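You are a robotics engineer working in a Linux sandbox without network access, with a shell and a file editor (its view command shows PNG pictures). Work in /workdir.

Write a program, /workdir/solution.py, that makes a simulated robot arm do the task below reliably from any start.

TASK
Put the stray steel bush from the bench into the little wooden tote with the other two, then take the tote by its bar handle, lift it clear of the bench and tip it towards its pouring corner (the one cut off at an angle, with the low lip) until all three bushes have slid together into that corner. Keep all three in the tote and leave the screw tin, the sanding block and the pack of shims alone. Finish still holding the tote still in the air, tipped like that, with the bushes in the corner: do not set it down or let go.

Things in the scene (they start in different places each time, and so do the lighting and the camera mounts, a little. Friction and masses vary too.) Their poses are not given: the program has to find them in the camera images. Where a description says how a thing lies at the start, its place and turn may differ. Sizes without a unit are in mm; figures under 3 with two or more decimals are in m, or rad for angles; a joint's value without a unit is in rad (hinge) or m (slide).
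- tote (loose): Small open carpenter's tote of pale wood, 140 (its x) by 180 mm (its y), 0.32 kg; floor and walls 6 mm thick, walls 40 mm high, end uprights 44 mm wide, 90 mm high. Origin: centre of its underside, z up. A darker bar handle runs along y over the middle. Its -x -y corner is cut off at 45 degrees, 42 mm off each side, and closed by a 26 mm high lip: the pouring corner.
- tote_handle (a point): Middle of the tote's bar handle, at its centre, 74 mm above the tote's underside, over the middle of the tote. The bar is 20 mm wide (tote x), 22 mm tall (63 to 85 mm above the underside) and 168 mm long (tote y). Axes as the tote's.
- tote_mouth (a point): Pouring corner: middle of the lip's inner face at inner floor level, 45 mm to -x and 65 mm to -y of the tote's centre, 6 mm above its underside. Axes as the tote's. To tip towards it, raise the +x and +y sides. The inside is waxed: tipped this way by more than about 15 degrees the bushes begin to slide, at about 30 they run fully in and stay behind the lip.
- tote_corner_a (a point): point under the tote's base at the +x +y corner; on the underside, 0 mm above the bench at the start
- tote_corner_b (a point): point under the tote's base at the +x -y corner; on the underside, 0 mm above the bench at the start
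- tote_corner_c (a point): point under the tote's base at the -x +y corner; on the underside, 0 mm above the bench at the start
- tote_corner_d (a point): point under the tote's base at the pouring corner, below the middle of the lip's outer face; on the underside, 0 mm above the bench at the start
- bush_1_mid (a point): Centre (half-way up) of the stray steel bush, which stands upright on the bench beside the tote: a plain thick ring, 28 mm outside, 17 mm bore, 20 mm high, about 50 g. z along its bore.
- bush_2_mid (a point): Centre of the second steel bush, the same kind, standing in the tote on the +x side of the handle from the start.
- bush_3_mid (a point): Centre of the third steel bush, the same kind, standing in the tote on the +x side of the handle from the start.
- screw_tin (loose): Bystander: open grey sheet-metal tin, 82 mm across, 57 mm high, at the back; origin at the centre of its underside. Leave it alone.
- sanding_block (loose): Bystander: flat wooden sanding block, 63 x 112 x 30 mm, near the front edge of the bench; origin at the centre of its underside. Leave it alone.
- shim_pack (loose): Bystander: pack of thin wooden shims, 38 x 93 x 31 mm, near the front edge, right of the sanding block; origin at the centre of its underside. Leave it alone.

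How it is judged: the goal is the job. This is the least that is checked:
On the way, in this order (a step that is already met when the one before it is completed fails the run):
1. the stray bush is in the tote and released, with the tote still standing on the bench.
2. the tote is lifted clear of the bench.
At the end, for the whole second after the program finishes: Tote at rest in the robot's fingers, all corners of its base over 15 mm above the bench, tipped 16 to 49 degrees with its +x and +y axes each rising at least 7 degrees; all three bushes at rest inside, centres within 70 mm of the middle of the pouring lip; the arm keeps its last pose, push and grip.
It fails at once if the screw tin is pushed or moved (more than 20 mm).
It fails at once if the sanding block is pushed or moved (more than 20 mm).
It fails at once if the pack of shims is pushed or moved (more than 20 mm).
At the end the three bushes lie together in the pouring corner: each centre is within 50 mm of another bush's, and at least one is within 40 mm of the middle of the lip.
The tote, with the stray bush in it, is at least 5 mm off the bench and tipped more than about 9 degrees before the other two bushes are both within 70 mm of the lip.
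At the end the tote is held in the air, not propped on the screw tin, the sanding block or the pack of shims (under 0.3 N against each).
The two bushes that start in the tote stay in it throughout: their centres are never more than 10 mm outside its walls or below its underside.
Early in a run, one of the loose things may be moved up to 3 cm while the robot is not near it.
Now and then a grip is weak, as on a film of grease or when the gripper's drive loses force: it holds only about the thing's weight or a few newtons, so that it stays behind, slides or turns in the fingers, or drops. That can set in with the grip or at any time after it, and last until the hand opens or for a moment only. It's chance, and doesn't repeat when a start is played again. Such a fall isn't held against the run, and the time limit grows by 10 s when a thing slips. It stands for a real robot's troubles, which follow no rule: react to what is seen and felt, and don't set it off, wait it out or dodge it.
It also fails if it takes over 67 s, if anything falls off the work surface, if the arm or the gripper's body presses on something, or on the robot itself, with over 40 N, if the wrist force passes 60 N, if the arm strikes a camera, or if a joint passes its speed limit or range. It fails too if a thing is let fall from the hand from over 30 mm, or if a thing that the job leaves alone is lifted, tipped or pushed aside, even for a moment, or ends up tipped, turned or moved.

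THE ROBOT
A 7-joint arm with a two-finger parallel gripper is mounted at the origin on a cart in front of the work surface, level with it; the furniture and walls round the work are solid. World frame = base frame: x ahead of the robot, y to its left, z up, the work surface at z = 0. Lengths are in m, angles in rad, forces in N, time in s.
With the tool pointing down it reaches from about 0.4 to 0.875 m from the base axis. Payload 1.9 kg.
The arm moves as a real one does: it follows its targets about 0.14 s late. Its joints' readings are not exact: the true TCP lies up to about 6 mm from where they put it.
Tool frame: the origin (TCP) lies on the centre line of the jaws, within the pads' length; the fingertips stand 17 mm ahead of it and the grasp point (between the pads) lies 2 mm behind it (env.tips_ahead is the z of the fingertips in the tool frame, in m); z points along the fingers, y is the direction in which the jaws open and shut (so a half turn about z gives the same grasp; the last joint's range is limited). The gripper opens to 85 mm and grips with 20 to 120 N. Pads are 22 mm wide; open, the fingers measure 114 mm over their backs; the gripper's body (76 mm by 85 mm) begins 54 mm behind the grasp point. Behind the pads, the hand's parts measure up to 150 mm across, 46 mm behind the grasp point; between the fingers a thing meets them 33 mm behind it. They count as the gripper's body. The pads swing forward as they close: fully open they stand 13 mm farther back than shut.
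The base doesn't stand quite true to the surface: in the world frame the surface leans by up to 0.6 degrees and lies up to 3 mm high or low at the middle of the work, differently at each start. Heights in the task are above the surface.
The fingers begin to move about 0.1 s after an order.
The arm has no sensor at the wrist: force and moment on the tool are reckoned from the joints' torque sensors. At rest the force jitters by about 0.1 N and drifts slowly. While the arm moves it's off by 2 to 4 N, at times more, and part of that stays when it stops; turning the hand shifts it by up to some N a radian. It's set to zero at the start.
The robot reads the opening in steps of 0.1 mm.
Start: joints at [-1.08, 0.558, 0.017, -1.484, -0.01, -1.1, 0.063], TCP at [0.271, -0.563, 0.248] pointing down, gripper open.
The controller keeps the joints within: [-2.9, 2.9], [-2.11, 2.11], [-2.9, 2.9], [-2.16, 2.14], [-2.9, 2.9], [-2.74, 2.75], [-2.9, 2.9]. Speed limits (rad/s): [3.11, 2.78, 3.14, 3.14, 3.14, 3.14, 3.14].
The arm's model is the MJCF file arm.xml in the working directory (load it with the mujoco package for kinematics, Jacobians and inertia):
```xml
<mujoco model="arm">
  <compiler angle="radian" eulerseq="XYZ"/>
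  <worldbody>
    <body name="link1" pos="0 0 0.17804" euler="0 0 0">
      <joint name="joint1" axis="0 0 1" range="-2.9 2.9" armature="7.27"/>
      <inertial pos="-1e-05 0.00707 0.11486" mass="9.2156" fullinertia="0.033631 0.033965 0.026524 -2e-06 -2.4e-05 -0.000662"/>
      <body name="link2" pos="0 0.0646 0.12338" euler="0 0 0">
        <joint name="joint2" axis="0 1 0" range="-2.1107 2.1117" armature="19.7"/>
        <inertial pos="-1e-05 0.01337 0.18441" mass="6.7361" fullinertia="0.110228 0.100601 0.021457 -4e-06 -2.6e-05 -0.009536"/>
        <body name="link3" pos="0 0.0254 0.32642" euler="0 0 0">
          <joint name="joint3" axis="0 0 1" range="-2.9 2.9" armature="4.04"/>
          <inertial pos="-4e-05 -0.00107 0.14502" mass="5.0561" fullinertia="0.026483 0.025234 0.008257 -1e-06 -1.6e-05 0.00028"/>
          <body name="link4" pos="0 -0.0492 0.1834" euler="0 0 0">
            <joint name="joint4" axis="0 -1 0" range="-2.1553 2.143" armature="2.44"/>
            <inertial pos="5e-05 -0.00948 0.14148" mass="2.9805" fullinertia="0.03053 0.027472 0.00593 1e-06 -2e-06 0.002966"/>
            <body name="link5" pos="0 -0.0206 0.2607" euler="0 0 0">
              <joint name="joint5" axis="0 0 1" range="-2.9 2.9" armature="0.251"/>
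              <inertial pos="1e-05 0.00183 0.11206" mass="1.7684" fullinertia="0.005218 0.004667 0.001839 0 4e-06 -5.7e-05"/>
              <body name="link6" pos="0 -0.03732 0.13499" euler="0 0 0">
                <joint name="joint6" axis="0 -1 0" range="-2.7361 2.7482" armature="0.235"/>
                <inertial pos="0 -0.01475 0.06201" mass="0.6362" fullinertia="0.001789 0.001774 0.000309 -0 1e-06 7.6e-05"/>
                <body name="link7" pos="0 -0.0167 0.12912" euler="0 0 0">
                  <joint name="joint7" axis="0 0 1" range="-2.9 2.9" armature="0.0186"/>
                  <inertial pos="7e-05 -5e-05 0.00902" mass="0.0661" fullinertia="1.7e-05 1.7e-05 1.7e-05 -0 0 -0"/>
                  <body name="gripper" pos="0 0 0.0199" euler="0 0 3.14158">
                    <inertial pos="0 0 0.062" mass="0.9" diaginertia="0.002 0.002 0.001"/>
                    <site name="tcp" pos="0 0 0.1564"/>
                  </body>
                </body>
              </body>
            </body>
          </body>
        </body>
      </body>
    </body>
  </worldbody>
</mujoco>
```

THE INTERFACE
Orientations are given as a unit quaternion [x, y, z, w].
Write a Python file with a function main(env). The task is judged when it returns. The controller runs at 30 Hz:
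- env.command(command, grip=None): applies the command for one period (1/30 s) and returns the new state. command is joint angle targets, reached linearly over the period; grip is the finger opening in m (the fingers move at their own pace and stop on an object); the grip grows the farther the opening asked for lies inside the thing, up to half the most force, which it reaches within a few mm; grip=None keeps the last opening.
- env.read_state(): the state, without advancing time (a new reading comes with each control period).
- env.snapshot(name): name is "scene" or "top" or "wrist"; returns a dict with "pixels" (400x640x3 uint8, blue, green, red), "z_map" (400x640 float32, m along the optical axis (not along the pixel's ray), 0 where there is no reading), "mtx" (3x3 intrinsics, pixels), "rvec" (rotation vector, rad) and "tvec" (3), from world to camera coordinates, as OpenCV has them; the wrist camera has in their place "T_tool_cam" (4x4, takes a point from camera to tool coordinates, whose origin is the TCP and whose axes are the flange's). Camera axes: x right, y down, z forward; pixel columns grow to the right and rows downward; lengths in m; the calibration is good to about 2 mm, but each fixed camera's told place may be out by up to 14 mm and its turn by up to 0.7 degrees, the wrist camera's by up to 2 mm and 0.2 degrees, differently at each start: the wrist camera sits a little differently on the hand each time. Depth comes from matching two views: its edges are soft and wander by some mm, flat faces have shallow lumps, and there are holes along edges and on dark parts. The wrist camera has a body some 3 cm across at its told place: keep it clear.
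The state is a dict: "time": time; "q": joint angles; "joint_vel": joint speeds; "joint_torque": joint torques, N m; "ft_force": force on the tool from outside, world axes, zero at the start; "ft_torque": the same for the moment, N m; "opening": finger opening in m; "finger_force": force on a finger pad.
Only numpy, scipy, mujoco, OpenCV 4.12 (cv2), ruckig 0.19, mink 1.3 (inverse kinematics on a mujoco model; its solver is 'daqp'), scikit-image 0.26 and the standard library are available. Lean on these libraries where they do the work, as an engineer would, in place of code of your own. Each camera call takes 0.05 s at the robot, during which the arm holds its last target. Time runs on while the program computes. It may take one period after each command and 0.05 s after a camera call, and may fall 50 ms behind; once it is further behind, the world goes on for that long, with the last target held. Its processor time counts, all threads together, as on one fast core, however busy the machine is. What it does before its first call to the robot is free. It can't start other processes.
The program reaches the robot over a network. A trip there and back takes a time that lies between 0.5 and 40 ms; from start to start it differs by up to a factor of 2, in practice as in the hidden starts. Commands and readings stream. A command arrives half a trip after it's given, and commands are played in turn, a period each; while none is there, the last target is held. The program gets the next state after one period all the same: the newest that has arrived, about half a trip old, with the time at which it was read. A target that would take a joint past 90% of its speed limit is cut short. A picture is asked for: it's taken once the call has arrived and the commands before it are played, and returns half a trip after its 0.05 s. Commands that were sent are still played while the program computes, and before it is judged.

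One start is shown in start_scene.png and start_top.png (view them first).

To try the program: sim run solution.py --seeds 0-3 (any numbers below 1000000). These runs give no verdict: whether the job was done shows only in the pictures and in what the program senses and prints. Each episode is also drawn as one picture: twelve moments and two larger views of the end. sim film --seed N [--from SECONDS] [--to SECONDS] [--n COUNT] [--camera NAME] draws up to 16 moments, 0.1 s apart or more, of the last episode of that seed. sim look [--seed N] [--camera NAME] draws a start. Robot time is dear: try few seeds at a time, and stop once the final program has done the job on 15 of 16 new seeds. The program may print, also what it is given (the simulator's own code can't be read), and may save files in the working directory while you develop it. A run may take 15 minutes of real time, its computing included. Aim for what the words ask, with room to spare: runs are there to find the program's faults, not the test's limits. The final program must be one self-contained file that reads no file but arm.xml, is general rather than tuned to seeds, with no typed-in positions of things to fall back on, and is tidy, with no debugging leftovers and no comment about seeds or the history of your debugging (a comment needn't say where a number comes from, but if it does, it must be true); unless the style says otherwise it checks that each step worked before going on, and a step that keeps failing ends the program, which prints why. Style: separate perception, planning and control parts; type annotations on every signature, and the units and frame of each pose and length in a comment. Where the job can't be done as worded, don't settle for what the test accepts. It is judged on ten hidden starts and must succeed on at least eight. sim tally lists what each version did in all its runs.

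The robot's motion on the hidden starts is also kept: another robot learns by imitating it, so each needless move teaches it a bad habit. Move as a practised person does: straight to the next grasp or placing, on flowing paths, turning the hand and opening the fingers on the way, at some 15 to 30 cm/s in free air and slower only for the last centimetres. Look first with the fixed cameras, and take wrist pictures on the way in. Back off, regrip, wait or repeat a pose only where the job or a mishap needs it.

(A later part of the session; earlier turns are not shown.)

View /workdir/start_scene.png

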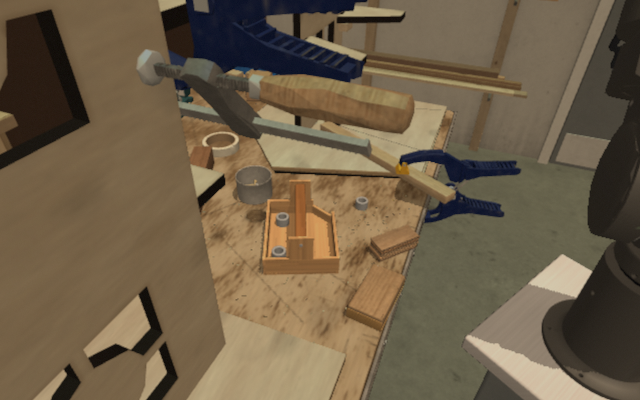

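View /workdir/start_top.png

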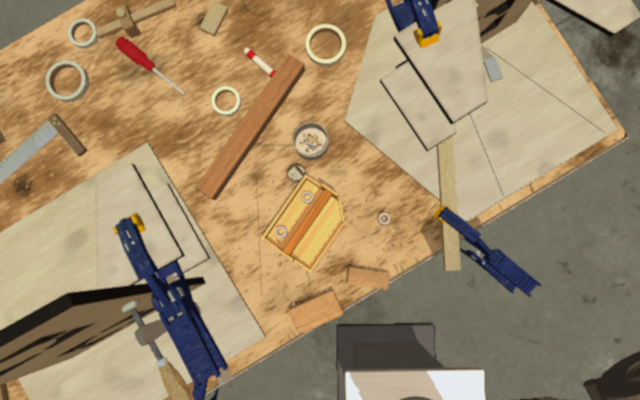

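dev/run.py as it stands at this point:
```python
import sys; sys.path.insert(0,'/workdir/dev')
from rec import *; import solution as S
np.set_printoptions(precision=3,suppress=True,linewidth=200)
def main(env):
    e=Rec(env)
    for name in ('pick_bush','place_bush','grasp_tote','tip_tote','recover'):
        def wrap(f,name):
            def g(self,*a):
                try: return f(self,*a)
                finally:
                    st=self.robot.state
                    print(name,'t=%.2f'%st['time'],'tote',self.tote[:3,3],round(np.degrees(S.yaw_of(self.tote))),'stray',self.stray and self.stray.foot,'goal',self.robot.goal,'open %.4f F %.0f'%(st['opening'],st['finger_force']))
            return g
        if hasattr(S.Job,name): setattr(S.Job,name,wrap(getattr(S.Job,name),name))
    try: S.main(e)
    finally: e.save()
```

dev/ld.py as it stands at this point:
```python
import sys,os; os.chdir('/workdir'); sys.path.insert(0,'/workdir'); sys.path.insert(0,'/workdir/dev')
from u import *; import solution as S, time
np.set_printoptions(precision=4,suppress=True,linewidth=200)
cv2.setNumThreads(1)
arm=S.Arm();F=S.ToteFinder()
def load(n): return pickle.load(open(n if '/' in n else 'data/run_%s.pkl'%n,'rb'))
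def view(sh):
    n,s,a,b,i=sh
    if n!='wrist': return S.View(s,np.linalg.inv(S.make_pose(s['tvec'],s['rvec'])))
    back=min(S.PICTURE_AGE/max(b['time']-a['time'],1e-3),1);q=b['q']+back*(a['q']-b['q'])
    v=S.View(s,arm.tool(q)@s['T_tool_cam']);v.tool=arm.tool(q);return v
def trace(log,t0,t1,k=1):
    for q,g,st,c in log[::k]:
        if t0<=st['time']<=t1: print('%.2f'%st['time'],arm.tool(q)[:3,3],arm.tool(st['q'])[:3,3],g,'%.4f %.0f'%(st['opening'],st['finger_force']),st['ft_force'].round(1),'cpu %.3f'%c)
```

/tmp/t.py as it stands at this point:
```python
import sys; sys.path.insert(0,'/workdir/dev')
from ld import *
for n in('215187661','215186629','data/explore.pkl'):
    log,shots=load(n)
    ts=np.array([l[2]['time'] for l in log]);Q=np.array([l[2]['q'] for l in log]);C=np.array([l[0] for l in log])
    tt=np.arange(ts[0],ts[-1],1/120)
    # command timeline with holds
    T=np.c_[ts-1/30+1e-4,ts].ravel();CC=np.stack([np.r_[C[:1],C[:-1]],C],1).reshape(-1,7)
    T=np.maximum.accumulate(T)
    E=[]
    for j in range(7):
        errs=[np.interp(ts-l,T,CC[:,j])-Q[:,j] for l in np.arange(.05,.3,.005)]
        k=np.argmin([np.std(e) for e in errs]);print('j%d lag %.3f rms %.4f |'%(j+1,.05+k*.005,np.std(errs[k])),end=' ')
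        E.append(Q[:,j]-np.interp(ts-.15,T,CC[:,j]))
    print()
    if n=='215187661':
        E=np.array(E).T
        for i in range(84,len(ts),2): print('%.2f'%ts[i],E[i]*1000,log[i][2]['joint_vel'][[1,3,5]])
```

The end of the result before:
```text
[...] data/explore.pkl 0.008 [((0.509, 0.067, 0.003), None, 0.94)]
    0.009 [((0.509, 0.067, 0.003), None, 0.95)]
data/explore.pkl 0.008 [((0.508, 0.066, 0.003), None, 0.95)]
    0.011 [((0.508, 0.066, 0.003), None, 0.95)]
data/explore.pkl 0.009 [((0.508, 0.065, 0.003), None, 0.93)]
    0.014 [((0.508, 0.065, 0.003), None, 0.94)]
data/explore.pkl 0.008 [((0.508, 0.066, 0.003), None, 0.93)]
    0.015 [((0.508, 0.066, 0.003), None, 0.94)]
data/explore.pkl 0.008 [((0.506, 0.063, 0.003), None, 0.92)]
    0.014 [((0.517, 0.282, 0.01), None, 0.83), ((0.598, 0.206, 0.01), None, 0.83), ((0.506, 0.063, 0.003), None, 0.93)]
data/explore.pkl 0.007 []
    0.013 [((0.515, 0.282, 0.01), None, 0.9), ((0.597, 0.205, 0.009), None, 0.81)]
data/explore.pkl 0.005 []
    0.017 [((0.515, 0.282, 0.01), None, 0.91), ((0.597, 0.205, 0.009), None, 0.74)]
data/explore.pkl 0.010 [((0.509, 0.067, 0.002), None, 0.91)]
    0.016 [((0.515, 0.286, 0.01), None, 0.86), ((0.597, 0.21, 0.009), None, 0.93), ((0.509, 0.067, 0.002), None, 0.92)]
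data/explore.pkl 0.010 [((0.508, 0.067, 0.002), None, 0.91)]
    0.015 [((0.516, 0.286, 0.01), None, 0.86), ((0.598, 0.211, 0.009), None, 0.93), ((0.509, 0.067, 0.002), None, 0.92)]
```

```bash
cd /workdir; sim run dev/run.py --seeds 0-2
```

```text
seed 0: ran (16.51 s, 0.13 s of it while the program computed)
  peaks (forces smoothed over 0.04 s; joint_speed as a share of its limit): {'wrist_N': 13.88, 'joint_speed': 0.6}
  printed:
    pick_bush t=4.92 tote [0.533 0.271 0.009] -52 stray [0.472 0.101 0.006] goal [ 0.472  0.101  0.144 -0.     0.    -0.908  0.   ] open 0.0256 F 31
    place_bush t=8.09 tote [0.533 0.27  0.008] -52 stray None goal [ 0.509  0.302  0.143  0.    -0.    -0.908  1.2  ] open 0.0520 F 0
    grasp_tote t=10.47 tote [0.534 0.269 0.009] -53 stray None goal [ 0.534  0.269  0.083 -0.105  0.139  0.647  1.2  ] open 0.0190 F 60
    tip_tote t=15.20 tote [0.534 0.269 0.009] -53 stray None goal [ 0.489  0.191  0.157 -0.024 -0.5    0.958 -0.8  ] open 0.0190 F 61
    /workdir/data/run_215315230.pkl
seed 1: ran (5.92 s, 0.21 s of it while the program computed)
  peaks (forces smoothed over 0.04 s; joint_speed as a share of its limit): {'wrist_N': 22.29, 'joint_speed': 0.21}
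  printed:
    pick_bush t=4.59 tote [ 0.517  0.239 -0.005] 44 stray [0.508 0.063 0.003] goal [ 0.509  0.062  0.028 -0.001 -0.001  0.767 -0.001] open 0.0260 F 43
    Stopped: the hand met something with 22 N.
    /workdir/data/run_215299438.pkl
seed 2: ran (5.82 s, 0.14 s of it while the program computed)
  peaks (forces smoothed over 0.04 s; joint_speed as a share of its limit): {'wrist_N': 21.15, 'joint_speed': 0.2}
  printed:
    pick_bush t=4.49 tote [0.531 0.263 0.003] -40 stray [0.531 0.114 0.002] goal [ 0.533  0.114  0.026  0.    -0.002 -0.698  0.   ] open 0.0260 F 45
    Stopped: the hand met something with 23 N.
    /workdir/data/run_215299567.pkl
seed 0 drawn, picture: /workdir/pics/film_19_0.png
seed 1 drawn, picture: /workdir/pics/film_19_1.png
seed 2 drawn, picture: /workdir/pics/film_19_2.png
3 run
```

```bash
cd /workdir; cat > /tmp/t.py <<'E'
import sys; sys.path.insert(0,'/workdir/dev')
from ld import *
log,shots=load('215299438');trace(log,4.3,9)
log,shots=load('215315230');trace(log,4.2,4.7);print();trace(log,7,8);print();trace(log,10,11.2)
ims=[s[1]['pixels'] for s in shots[2:]]
v=view(shots[-1]);ims+=[cmap(v.warmth,-.1,1.),cmap(v.depth,.1,.3,v.valid),ims[0]*0]
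cv2.imwrite('/tmp/a.png',np.vstack([np.hstack(ims[i:i+3]) for i in (0,3,6)]))
E
python /tmp/t.py
```

View /tmp/a.png

View /workdir/pics/film_19_0.png

```text
4.33 [0.5081 0.0628 0.0271] [0.5116 0.0625 0.0309] 0.025 0.0520 0 [-0.4  7.8  0.2] cpu 0.000
4.36 [0.5081 0.0628 0.0271] [0.5109 0.0624 0.0292] 0.025 0.0520 0 [-0.7  8.1 -0.5] cpu 0.001
4.39 [0.5081 0.0628 0.0271] [0.5104 0.0623 0.0282] 0.025 0.0514 0 [-0.8  7.8 -0.4] cpu 0.000
4.42 [0.5081 0.0628 0.0271] [0.5101 0.0623 0.0278] 0.025 0.0473 0 [-0.6  7.4 -0.2] cpu 0.000
4.46 [0.5081 0.0628 0.0271] [0.51   0.0622 0.0277] 0.025 0.0424 0 [-0.5  7.4  0.4] cpu 0.000
4.49 [0.5081 0.0628 0.0271] [0.5098 0.0622 0.0276] 0.025 0.0375 0 [-0.4  7.5 -0.2] cpu 0.000
4.53 [0.5081 0.0628 0.0271] [0.5096 0.0622 0.0275] 0.025 0.0325 0 [-0.2  7.6 -0.2] cpu 0.000
4.56 [0.5081 0.0628 0.0271] [0.5095 0.0621 0.0274] 0.025 0.0276 14 [-1.8  8.6  8.6] cpu 0.000
4.59 [0.5081 0.0628 0.0271] [0.5095 0.0621 0.0275] 0.025 0.0260 43 [-2.5  8.5 20.3] cpu 0.001
4.22 [0.472  0.1014 0.0302] [0.4735 0.1015 0.0311] 0.025 0.0375 0 [-1.3  1.8  0.7] cpu 0.000
4.25 [0.472  0.1014 0.0302] [0.4734 0.1015 0.031 ] 0.025 0.0325 0 [-1.2  1.7  0.8] cpu 0.001
4.28 [0.472  0.1014 0.0302] [0.4733 0.1014 0.0309] 0.025 0.0275 0 [-1.3  1.6  0.3] cpu 0.000
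4.32 [0.472  0.1014 0.0302] [0.4733 0.1014 0.031 ] 0.025 0.0257 30 [-2.4  1.8 13.3] cpu 0.000
4.35 [0.472  0.1014 0.0302] [0.4733 0.1015 0.031 ] 0.025 0.0257 31 [-1.7 -0.2 16. ] cpu 0.000
4.38 [0.472  0.1014 0.0303] [0.4733 0.1014 0.031 ] 0.025 0.0257 31 [-1.5  2.2 14.4] cpu 0.000
4.42 [0.472  0.1014 0.0305] [0.4733 0.1014 0.031 ] 0.025 0.0257 31 [-1.   2.1 12.8] cpu 0.000
4.45 [0.472  0.1014 0.0311] [0.4733 0.1014 0.031 ] 0.025 0.0257 31 [-0.6  1.  12.1] cpu 0.000
4.48 [0.472  0.1014 0.0322] [0.4733 0.1014 0.031 ] 0.025 0.0257 31 [-0.5  1.1 11.8] cpu 0.000
4.52 [0.472  0.1014 0.0341] [0.4732 0.1014 0.031 ] 0.025 0.0257 31 [-0.5  1.1 11.4] cpu 0.001
4.55 [0.472  0.1014 0.0368] [0.4732 0.1014 0.031 ] 0.025 0.0257 31 [-0.3  1.1 11.7] cpu 0.000
4.58 [0.472  0.1014 0.0405] [0.4733 0.1015 0.031 ] 0.025 0.0257 31 [-0.2  0.9 10.5] cpu 0.000
4.62 [0.472  0.1014 0.045 ] [0.4733 0.1015 0.0312] 0.025 0.0256 31 [-2.4  1.4 -1.5] cpu 0.000
4.65 [0.472  0.1014 0.0504] [0.4731 0.1014 0.032 ] 0.025 0.0256 31 [-1.2  1.3 -1.7] cpu 0.000
4.68 [0.472  0.1014 0.0567] [0.4721 0.1012 0.0336] 0.025 0.0256 31 [-1.9  1.3 -2.7] cpu 0.000

7.03 [0.5085 0.302  0.0665] [0.5126 0.302  0.1041] 0.025 0.0256 31 [-2.  -0.3 -1. ] cpu 0.021
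7.06 [0.5085 0.302  0.0604] [0.5125 0.3018 0.0966] 0.025 0.0256 31 [-2.5  0.6  0.1] cpu 0.021
7.09 [0.5085 0.302  0.0551] [0.5123 0.3017 0.089 ] 0.025 0.0256 31 [-2.6  1.2  0.1] cpu 0.023
7.12 [0.5085 0.302  0.0507] [0.512  0.3017 0.0815] 0.025 0.0256 31 [-2.3  1.3  0.9] cpu 0.020
7.16 [0.5085 0.302  0.0472] [0.5117 0.3018 0.0744] 0.025 0.0256 31 [-1.7  0.6  0.6] cpu 0.020
7.19 [0.5085 0.302  0.0446] [0.5113 0.3019 0.0677] 0.025 0.0256 31 [-1.4  1.6 -0.6] cpu 0.000
7.22 [0.5085 0.302  0.0429] [0.511  0.302  0.0616] 0.025 0.0256 31 [-1.2  1.  -0.9] cpu 0.000
7.26 [0.5085 0.302  0.0419] [0.5107 0.3021 0.0563] 0.025 0.0256 31 [-1.1  0.8 -1.6] cpu 0.000
7.29 [0.5085 0.302  0.0413] [0.5104 0.3022 0.0518] 0.025 0.0256 31 [-1.4  0.2 -1.4] cpu 0.000
7.33 [0.5085 0.302  0.0412] [0.5102 0.3023 0.0483] 0.025 0.0256 31 [-1.2 -0.3 -1.4] cpu 0.000
7.36 [0.5085 0.302  0.0411] [0.5101 0.3024 0.0456] 0.025 0.0256 31 [-1.4 -0.1 -1.2] cpu 0.000
7.39 [0.5085 0.302  0.0411] [0.5099 0.3022 0.0437] 0.052 0.0256 31 [-1.2  0.  -0.9] cpu 0.000
7.42 [0.5085 0.302  0.0411] [0.5097 0.3021 0.0426] 0.052 0.0256 31 [-1.4 -0.3 -1.4] cpu 0.001
7.46 [0.5085 0.302  0.0411] [0.5096 0.3021 0.0421] 0.052 0.0256 31 [-1.2 -0.5 -0.9] cpu 0.000
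7.49 [0.5085 0.302  0.0411] [0.5096 0.3022 0.0421] 0.052 0.0262 18 [-1.  -0.4 -0.7] cpu 0.000
7.53 [0.5085 0.302  0.0411] [0.5096 0.3023 0.0422] 0.052 0.0304 0 [-0.7 -0.3  0.1] cpu 0.000
7.56 [0.5085 0.302  0.0411] [0.5096 0.3023 0.0423] 0.052 0.0352 0 [-0.7 -0.2  0. ] cpu 0.000
7.59 [0.5085 0.302  0.0412] [0.5096 0.3023 0.0423] 0.052 0.0402 0 [-0.7 -0.1 -0.1] cpu 0.000
7.62 [0.5085 0.302  0.0414] [0.5095 0.3022 0.0423] 0.052 0.0451 0 [-0.6  0.1 -0.4] cpu 0.000
7.66 [0.5085 0.302  0.042 ] [0.5095 0.3021 0.0422] 0.052 0.0501 0 [-0.4  0.2 -0.3] cpu 0.000
7.69 [0.5085 0.302  0.0431] [0.5094 0.3019 0.0422] 0.052 0.0518 0 [-0.2  0.4 -0.4] cpu 0.000
7.72 [0.5085 0.302  0.045 ] [0.5093 0.3018 0.0421] 0.052 0.0520 0 [-0.6  0.2 -0.5] cpu 0.000
7.76 [0.5085 0.302  0.0478] [0.5093 0.3018 0.0421] 0.052 0.0520 0 [-0.3  0.4 -0.7] cpu 0.001
7.79 [0.5085 0.302  0.0514] [0.5093 0.3018 0.0422] 0.052 0.0520 0 [-0.2  0.5 -0.7] cpu 0.000
7.83 [0.5085 0.302  0.0559] [0.5094 0.3018 0.0423] 0.052 0.0520 0 [-0.9  0.1 -1.4] cpu 0.000
7.86 [0.5085 0.302  0.0614] [0.5093 0.302  0.0431] 0.052 0.0520 0 [ 0.5  0.4 -1.1] cpu 0.000
7.89 [0.5085 0.302  0.0676] [0.5082 0.3018 0.0445] 0.052 0.0520 0 [ 0.   0.5 -2.2] cpu 0.000
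7.92 [0.5085 0.302  0.0744] [0.5068 0.3014 0.0469] 0.052 0.0520 0 [-0.2  0.4 -3.4] cpu 0.000
7.96 [0.5085 0.302  0.0817] [0.5058 0.3008 0.0503] 0.052 0.0520 0 [-1.3  0.2 -2.8] cpu 0.000
7.99 [0.5085 0.302  0.0893] [0.5048 0.3001 0.0546] 0.052 0.0520 0 [-1.1  0.2 -2.6] cpu 0.000

10.00 [0.5335 0.2687 0.0845] [0.5351 0.2696 0.1019] 0.052 0.0520 0 [-8.2 -7.1  1.3] cpu 0.000
10.03 [0.5335 0.2687 0.0834] [0.5347 0.2696 0.0969] 0.052 0.0520 0 [-8.7 -5.6  0.6] cpu 0.000
10.07 [0.5335 0.2687 0.0828] [0.5341 0.2696 0.0926] 0.052 0.0520 0 [-7.7 -5.6  1.1] cpu 0.000
10.10 [0.5335 0.2687 0.0826] [0.5337 0.2696 0.089 ] 0.0 0.0520 0 [-7.4 -4.8  2.1] cpu 0.000
10.13 [0.5335 0.2687 0.0826] [0.5333 0.2695 0.0863] 0.0 0.0520 0 [-6.5 -4.6  1.5] cpu 0.000
10.17 [0.5335 0.2687 0.0826] [0.5331 0.2695 0.0844] 0.0 0.0520 0 [-6.8 -4.7  1.4] cpu 0.000
10.20 [0.5335 0.2687 0.0826] [0.533  0.2695 0.0833] 0.0 0.0514 0 [-7.1 -5.2  1.3] cpu 0.000
10.23 [0.5335 0.2687 0.0826] [0.5331 0.2694 0.0828] 0.0 0.0473 0 [-6.9 -5.4  1.3] cpu 0.000
10.27 [0.5335 0.2687 0.0826] [0.5332 0.2694 0.0827] 0.0 0.0424 0 [-6.9 -5.5  1.5] cpu 0.000
10.30 [0.5335 0.2687 0.0826] [0.5334 0.2693 0.0826] 0.0 0.0375 0 [-6.9 -5.5  1.7] cpu 0.000
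10.33 [0.5335 0.2687 0.0826] [0.5334 0.2693 0.0825] 0.0 0.0325 0 [-6.9 -5.5  1.7] cpu 0.000
10.37 [0.5335 0.2687 0.0826] [0.5335 0.2693 0.0825] 0.0 0.0275 0 [-7.3 -5.4  1.9] cpu 0.000
10.40 [0.5335 0.2687 0.0826] [0.5335 0.2692 0.0825] 0.0 0.0224 0 [-7.1 -5.3  1.7] cpu 0.000
10.43 [0.5335 0.2687 0.0826] [0.5337 0.2693 0.0826] 0.0 0.0191 58 [-6.1 -3.7 10.1] cpu 0.001
10.47 [0.5335 0.2687 0.0826] [0.5336 0.2693 0.0826] 0.0 0.0190 60 [-7.4 -6.  12.4] cpu 0.000
10.50 [0.5335 0.2687 0.0826] [0.5336 0.2693 0.0826] 0.0 0.0190 59 [-7.5 -6.4 10.7] cpu 0.000
10.53 [0.5335 0.2687 0.0828] [0.5336 0.2693 0.0827] 0.0 0.0190 59 [-8.  -5.4 10.6] cpu 0.000
10.57 [0.5335 0.2687 0.0834] [0.5336 0.2693 0.0827] 0.0 0.0190 59 [-8.3 -5.4 11.2] cpu 0.000
10.60 [0.5335 0.2687 0.0845] [0.5336 0.2693 0.0826] 0.0 0.0190 59 [-8.1 -5.1 11.6] cpu 0.000
10.63 [0.5335 0.2687 0.0864] [0.5336 0.2693 0.0826] 0.0 0.0190 59 [-8.2 -5.3 11.4] cpu 0.001
10.67 [0.5335 0.2687 0.089 ] [0.5336 0.2693 0.0827] 0.0 0.0190 59 [-8.1 -5.2 11.3] cpu 0.000
10.70 [0.5335 0.2687 0.0921] [0.5336 0.2693 0.0827] 0.0 0.0190 59 [-8.1 -4.7  8.9] cpu 0.001
10.73 [0.5335 0.2687 0.0955] [0.5337 0.2692 0.0828] 0.0 0.0190 59 [-8.  -5.7 -5.1] cpu 0.000
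10.77 [0.5335 0.2687 0.0991] [0.534  0.2691 0.0835] 0.0 0.0190 59 [-7.3 -5.1 -4.7] cpu 0.001
10.80 [0.5335 0.2687 0.1027] [0.5338 0.2692 0.0849] 0.0 0.0190 59 [-6.3 -5.5 -5.6] cpu 0.000
10.83 [0.5334 0.2686 0.1061] [0.5327 0.2694 0.0869] 0.0 0.0190 59 [-7.2 -5.3 -5.5] cpu 0.000
10.87 [0.5334 0.2685 0.1092] [0.5316 0.2695 0.0896] 0.0 0.0190 59 [-7.5 -4.2 -5.6] cpu 0.000
10.90 [0.5332 0.2682 0.1117] [0.5306 0.269  0.0929] 0.0 0.0190 59 [-7.1 -4.8 -6. ] cpu 0.000
10.93 [0.533  0.2678 0.1135] [0.53   0.2687 0.0968] 0.0 0.0190 59 [-8.6 -5.7 -7.4] cpu 0.000
10.97 [0.5327 0.2673 0.1147] [0.5302 0.269  0.101 ] 0.0 0.0190 59 [-7.5 -4.9 -6.8] cpu 0.000
11.00 [0.5324 0.2667 0.1155] [0.5308 0.269  0.1054] 0.0 0.0190 59 [-7.4 -3.  -6.4] cpu 0.000
11.03 [0.5319 0.2659 0.1161] [0.5315 0.2678 0.1091] 0.0 0.0190 59 [-7.7 -5.7 -5.4] cpu 0.001
11.07 [0.5315 0.2651 0.1165] [0.5322 0.2669 0.1118] 0.0 0.0190 59 [-7.7 -5.3 -5.2] cpu 0.000
11.10 [0.531  0.2643 0.117 ] [0.533  0.2663 0.1137] 0.0 0.0190 59 [-8.6 -5.8 -6.5] cpu 0.000
11.13 [0.5305 0.2634 0.1175] [0.534  0.2657 0.1153] 0.0 0.0190 59 [-8.8 -6.  -6.4] cpu 0.000
11.17 [0.53   0.2625 0.1179] [0.5351 0.2652 0.1168] 0.0 0.0190 59 [-9.2 -6.  -7. ] cpu 0.001
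11.20 [0.5295 0.2616 0.1184] [0.5364 0.265  0.1183] 0.0 0.0190 59 [-7.9 -5.3 -6.5] cpu 0.000
```

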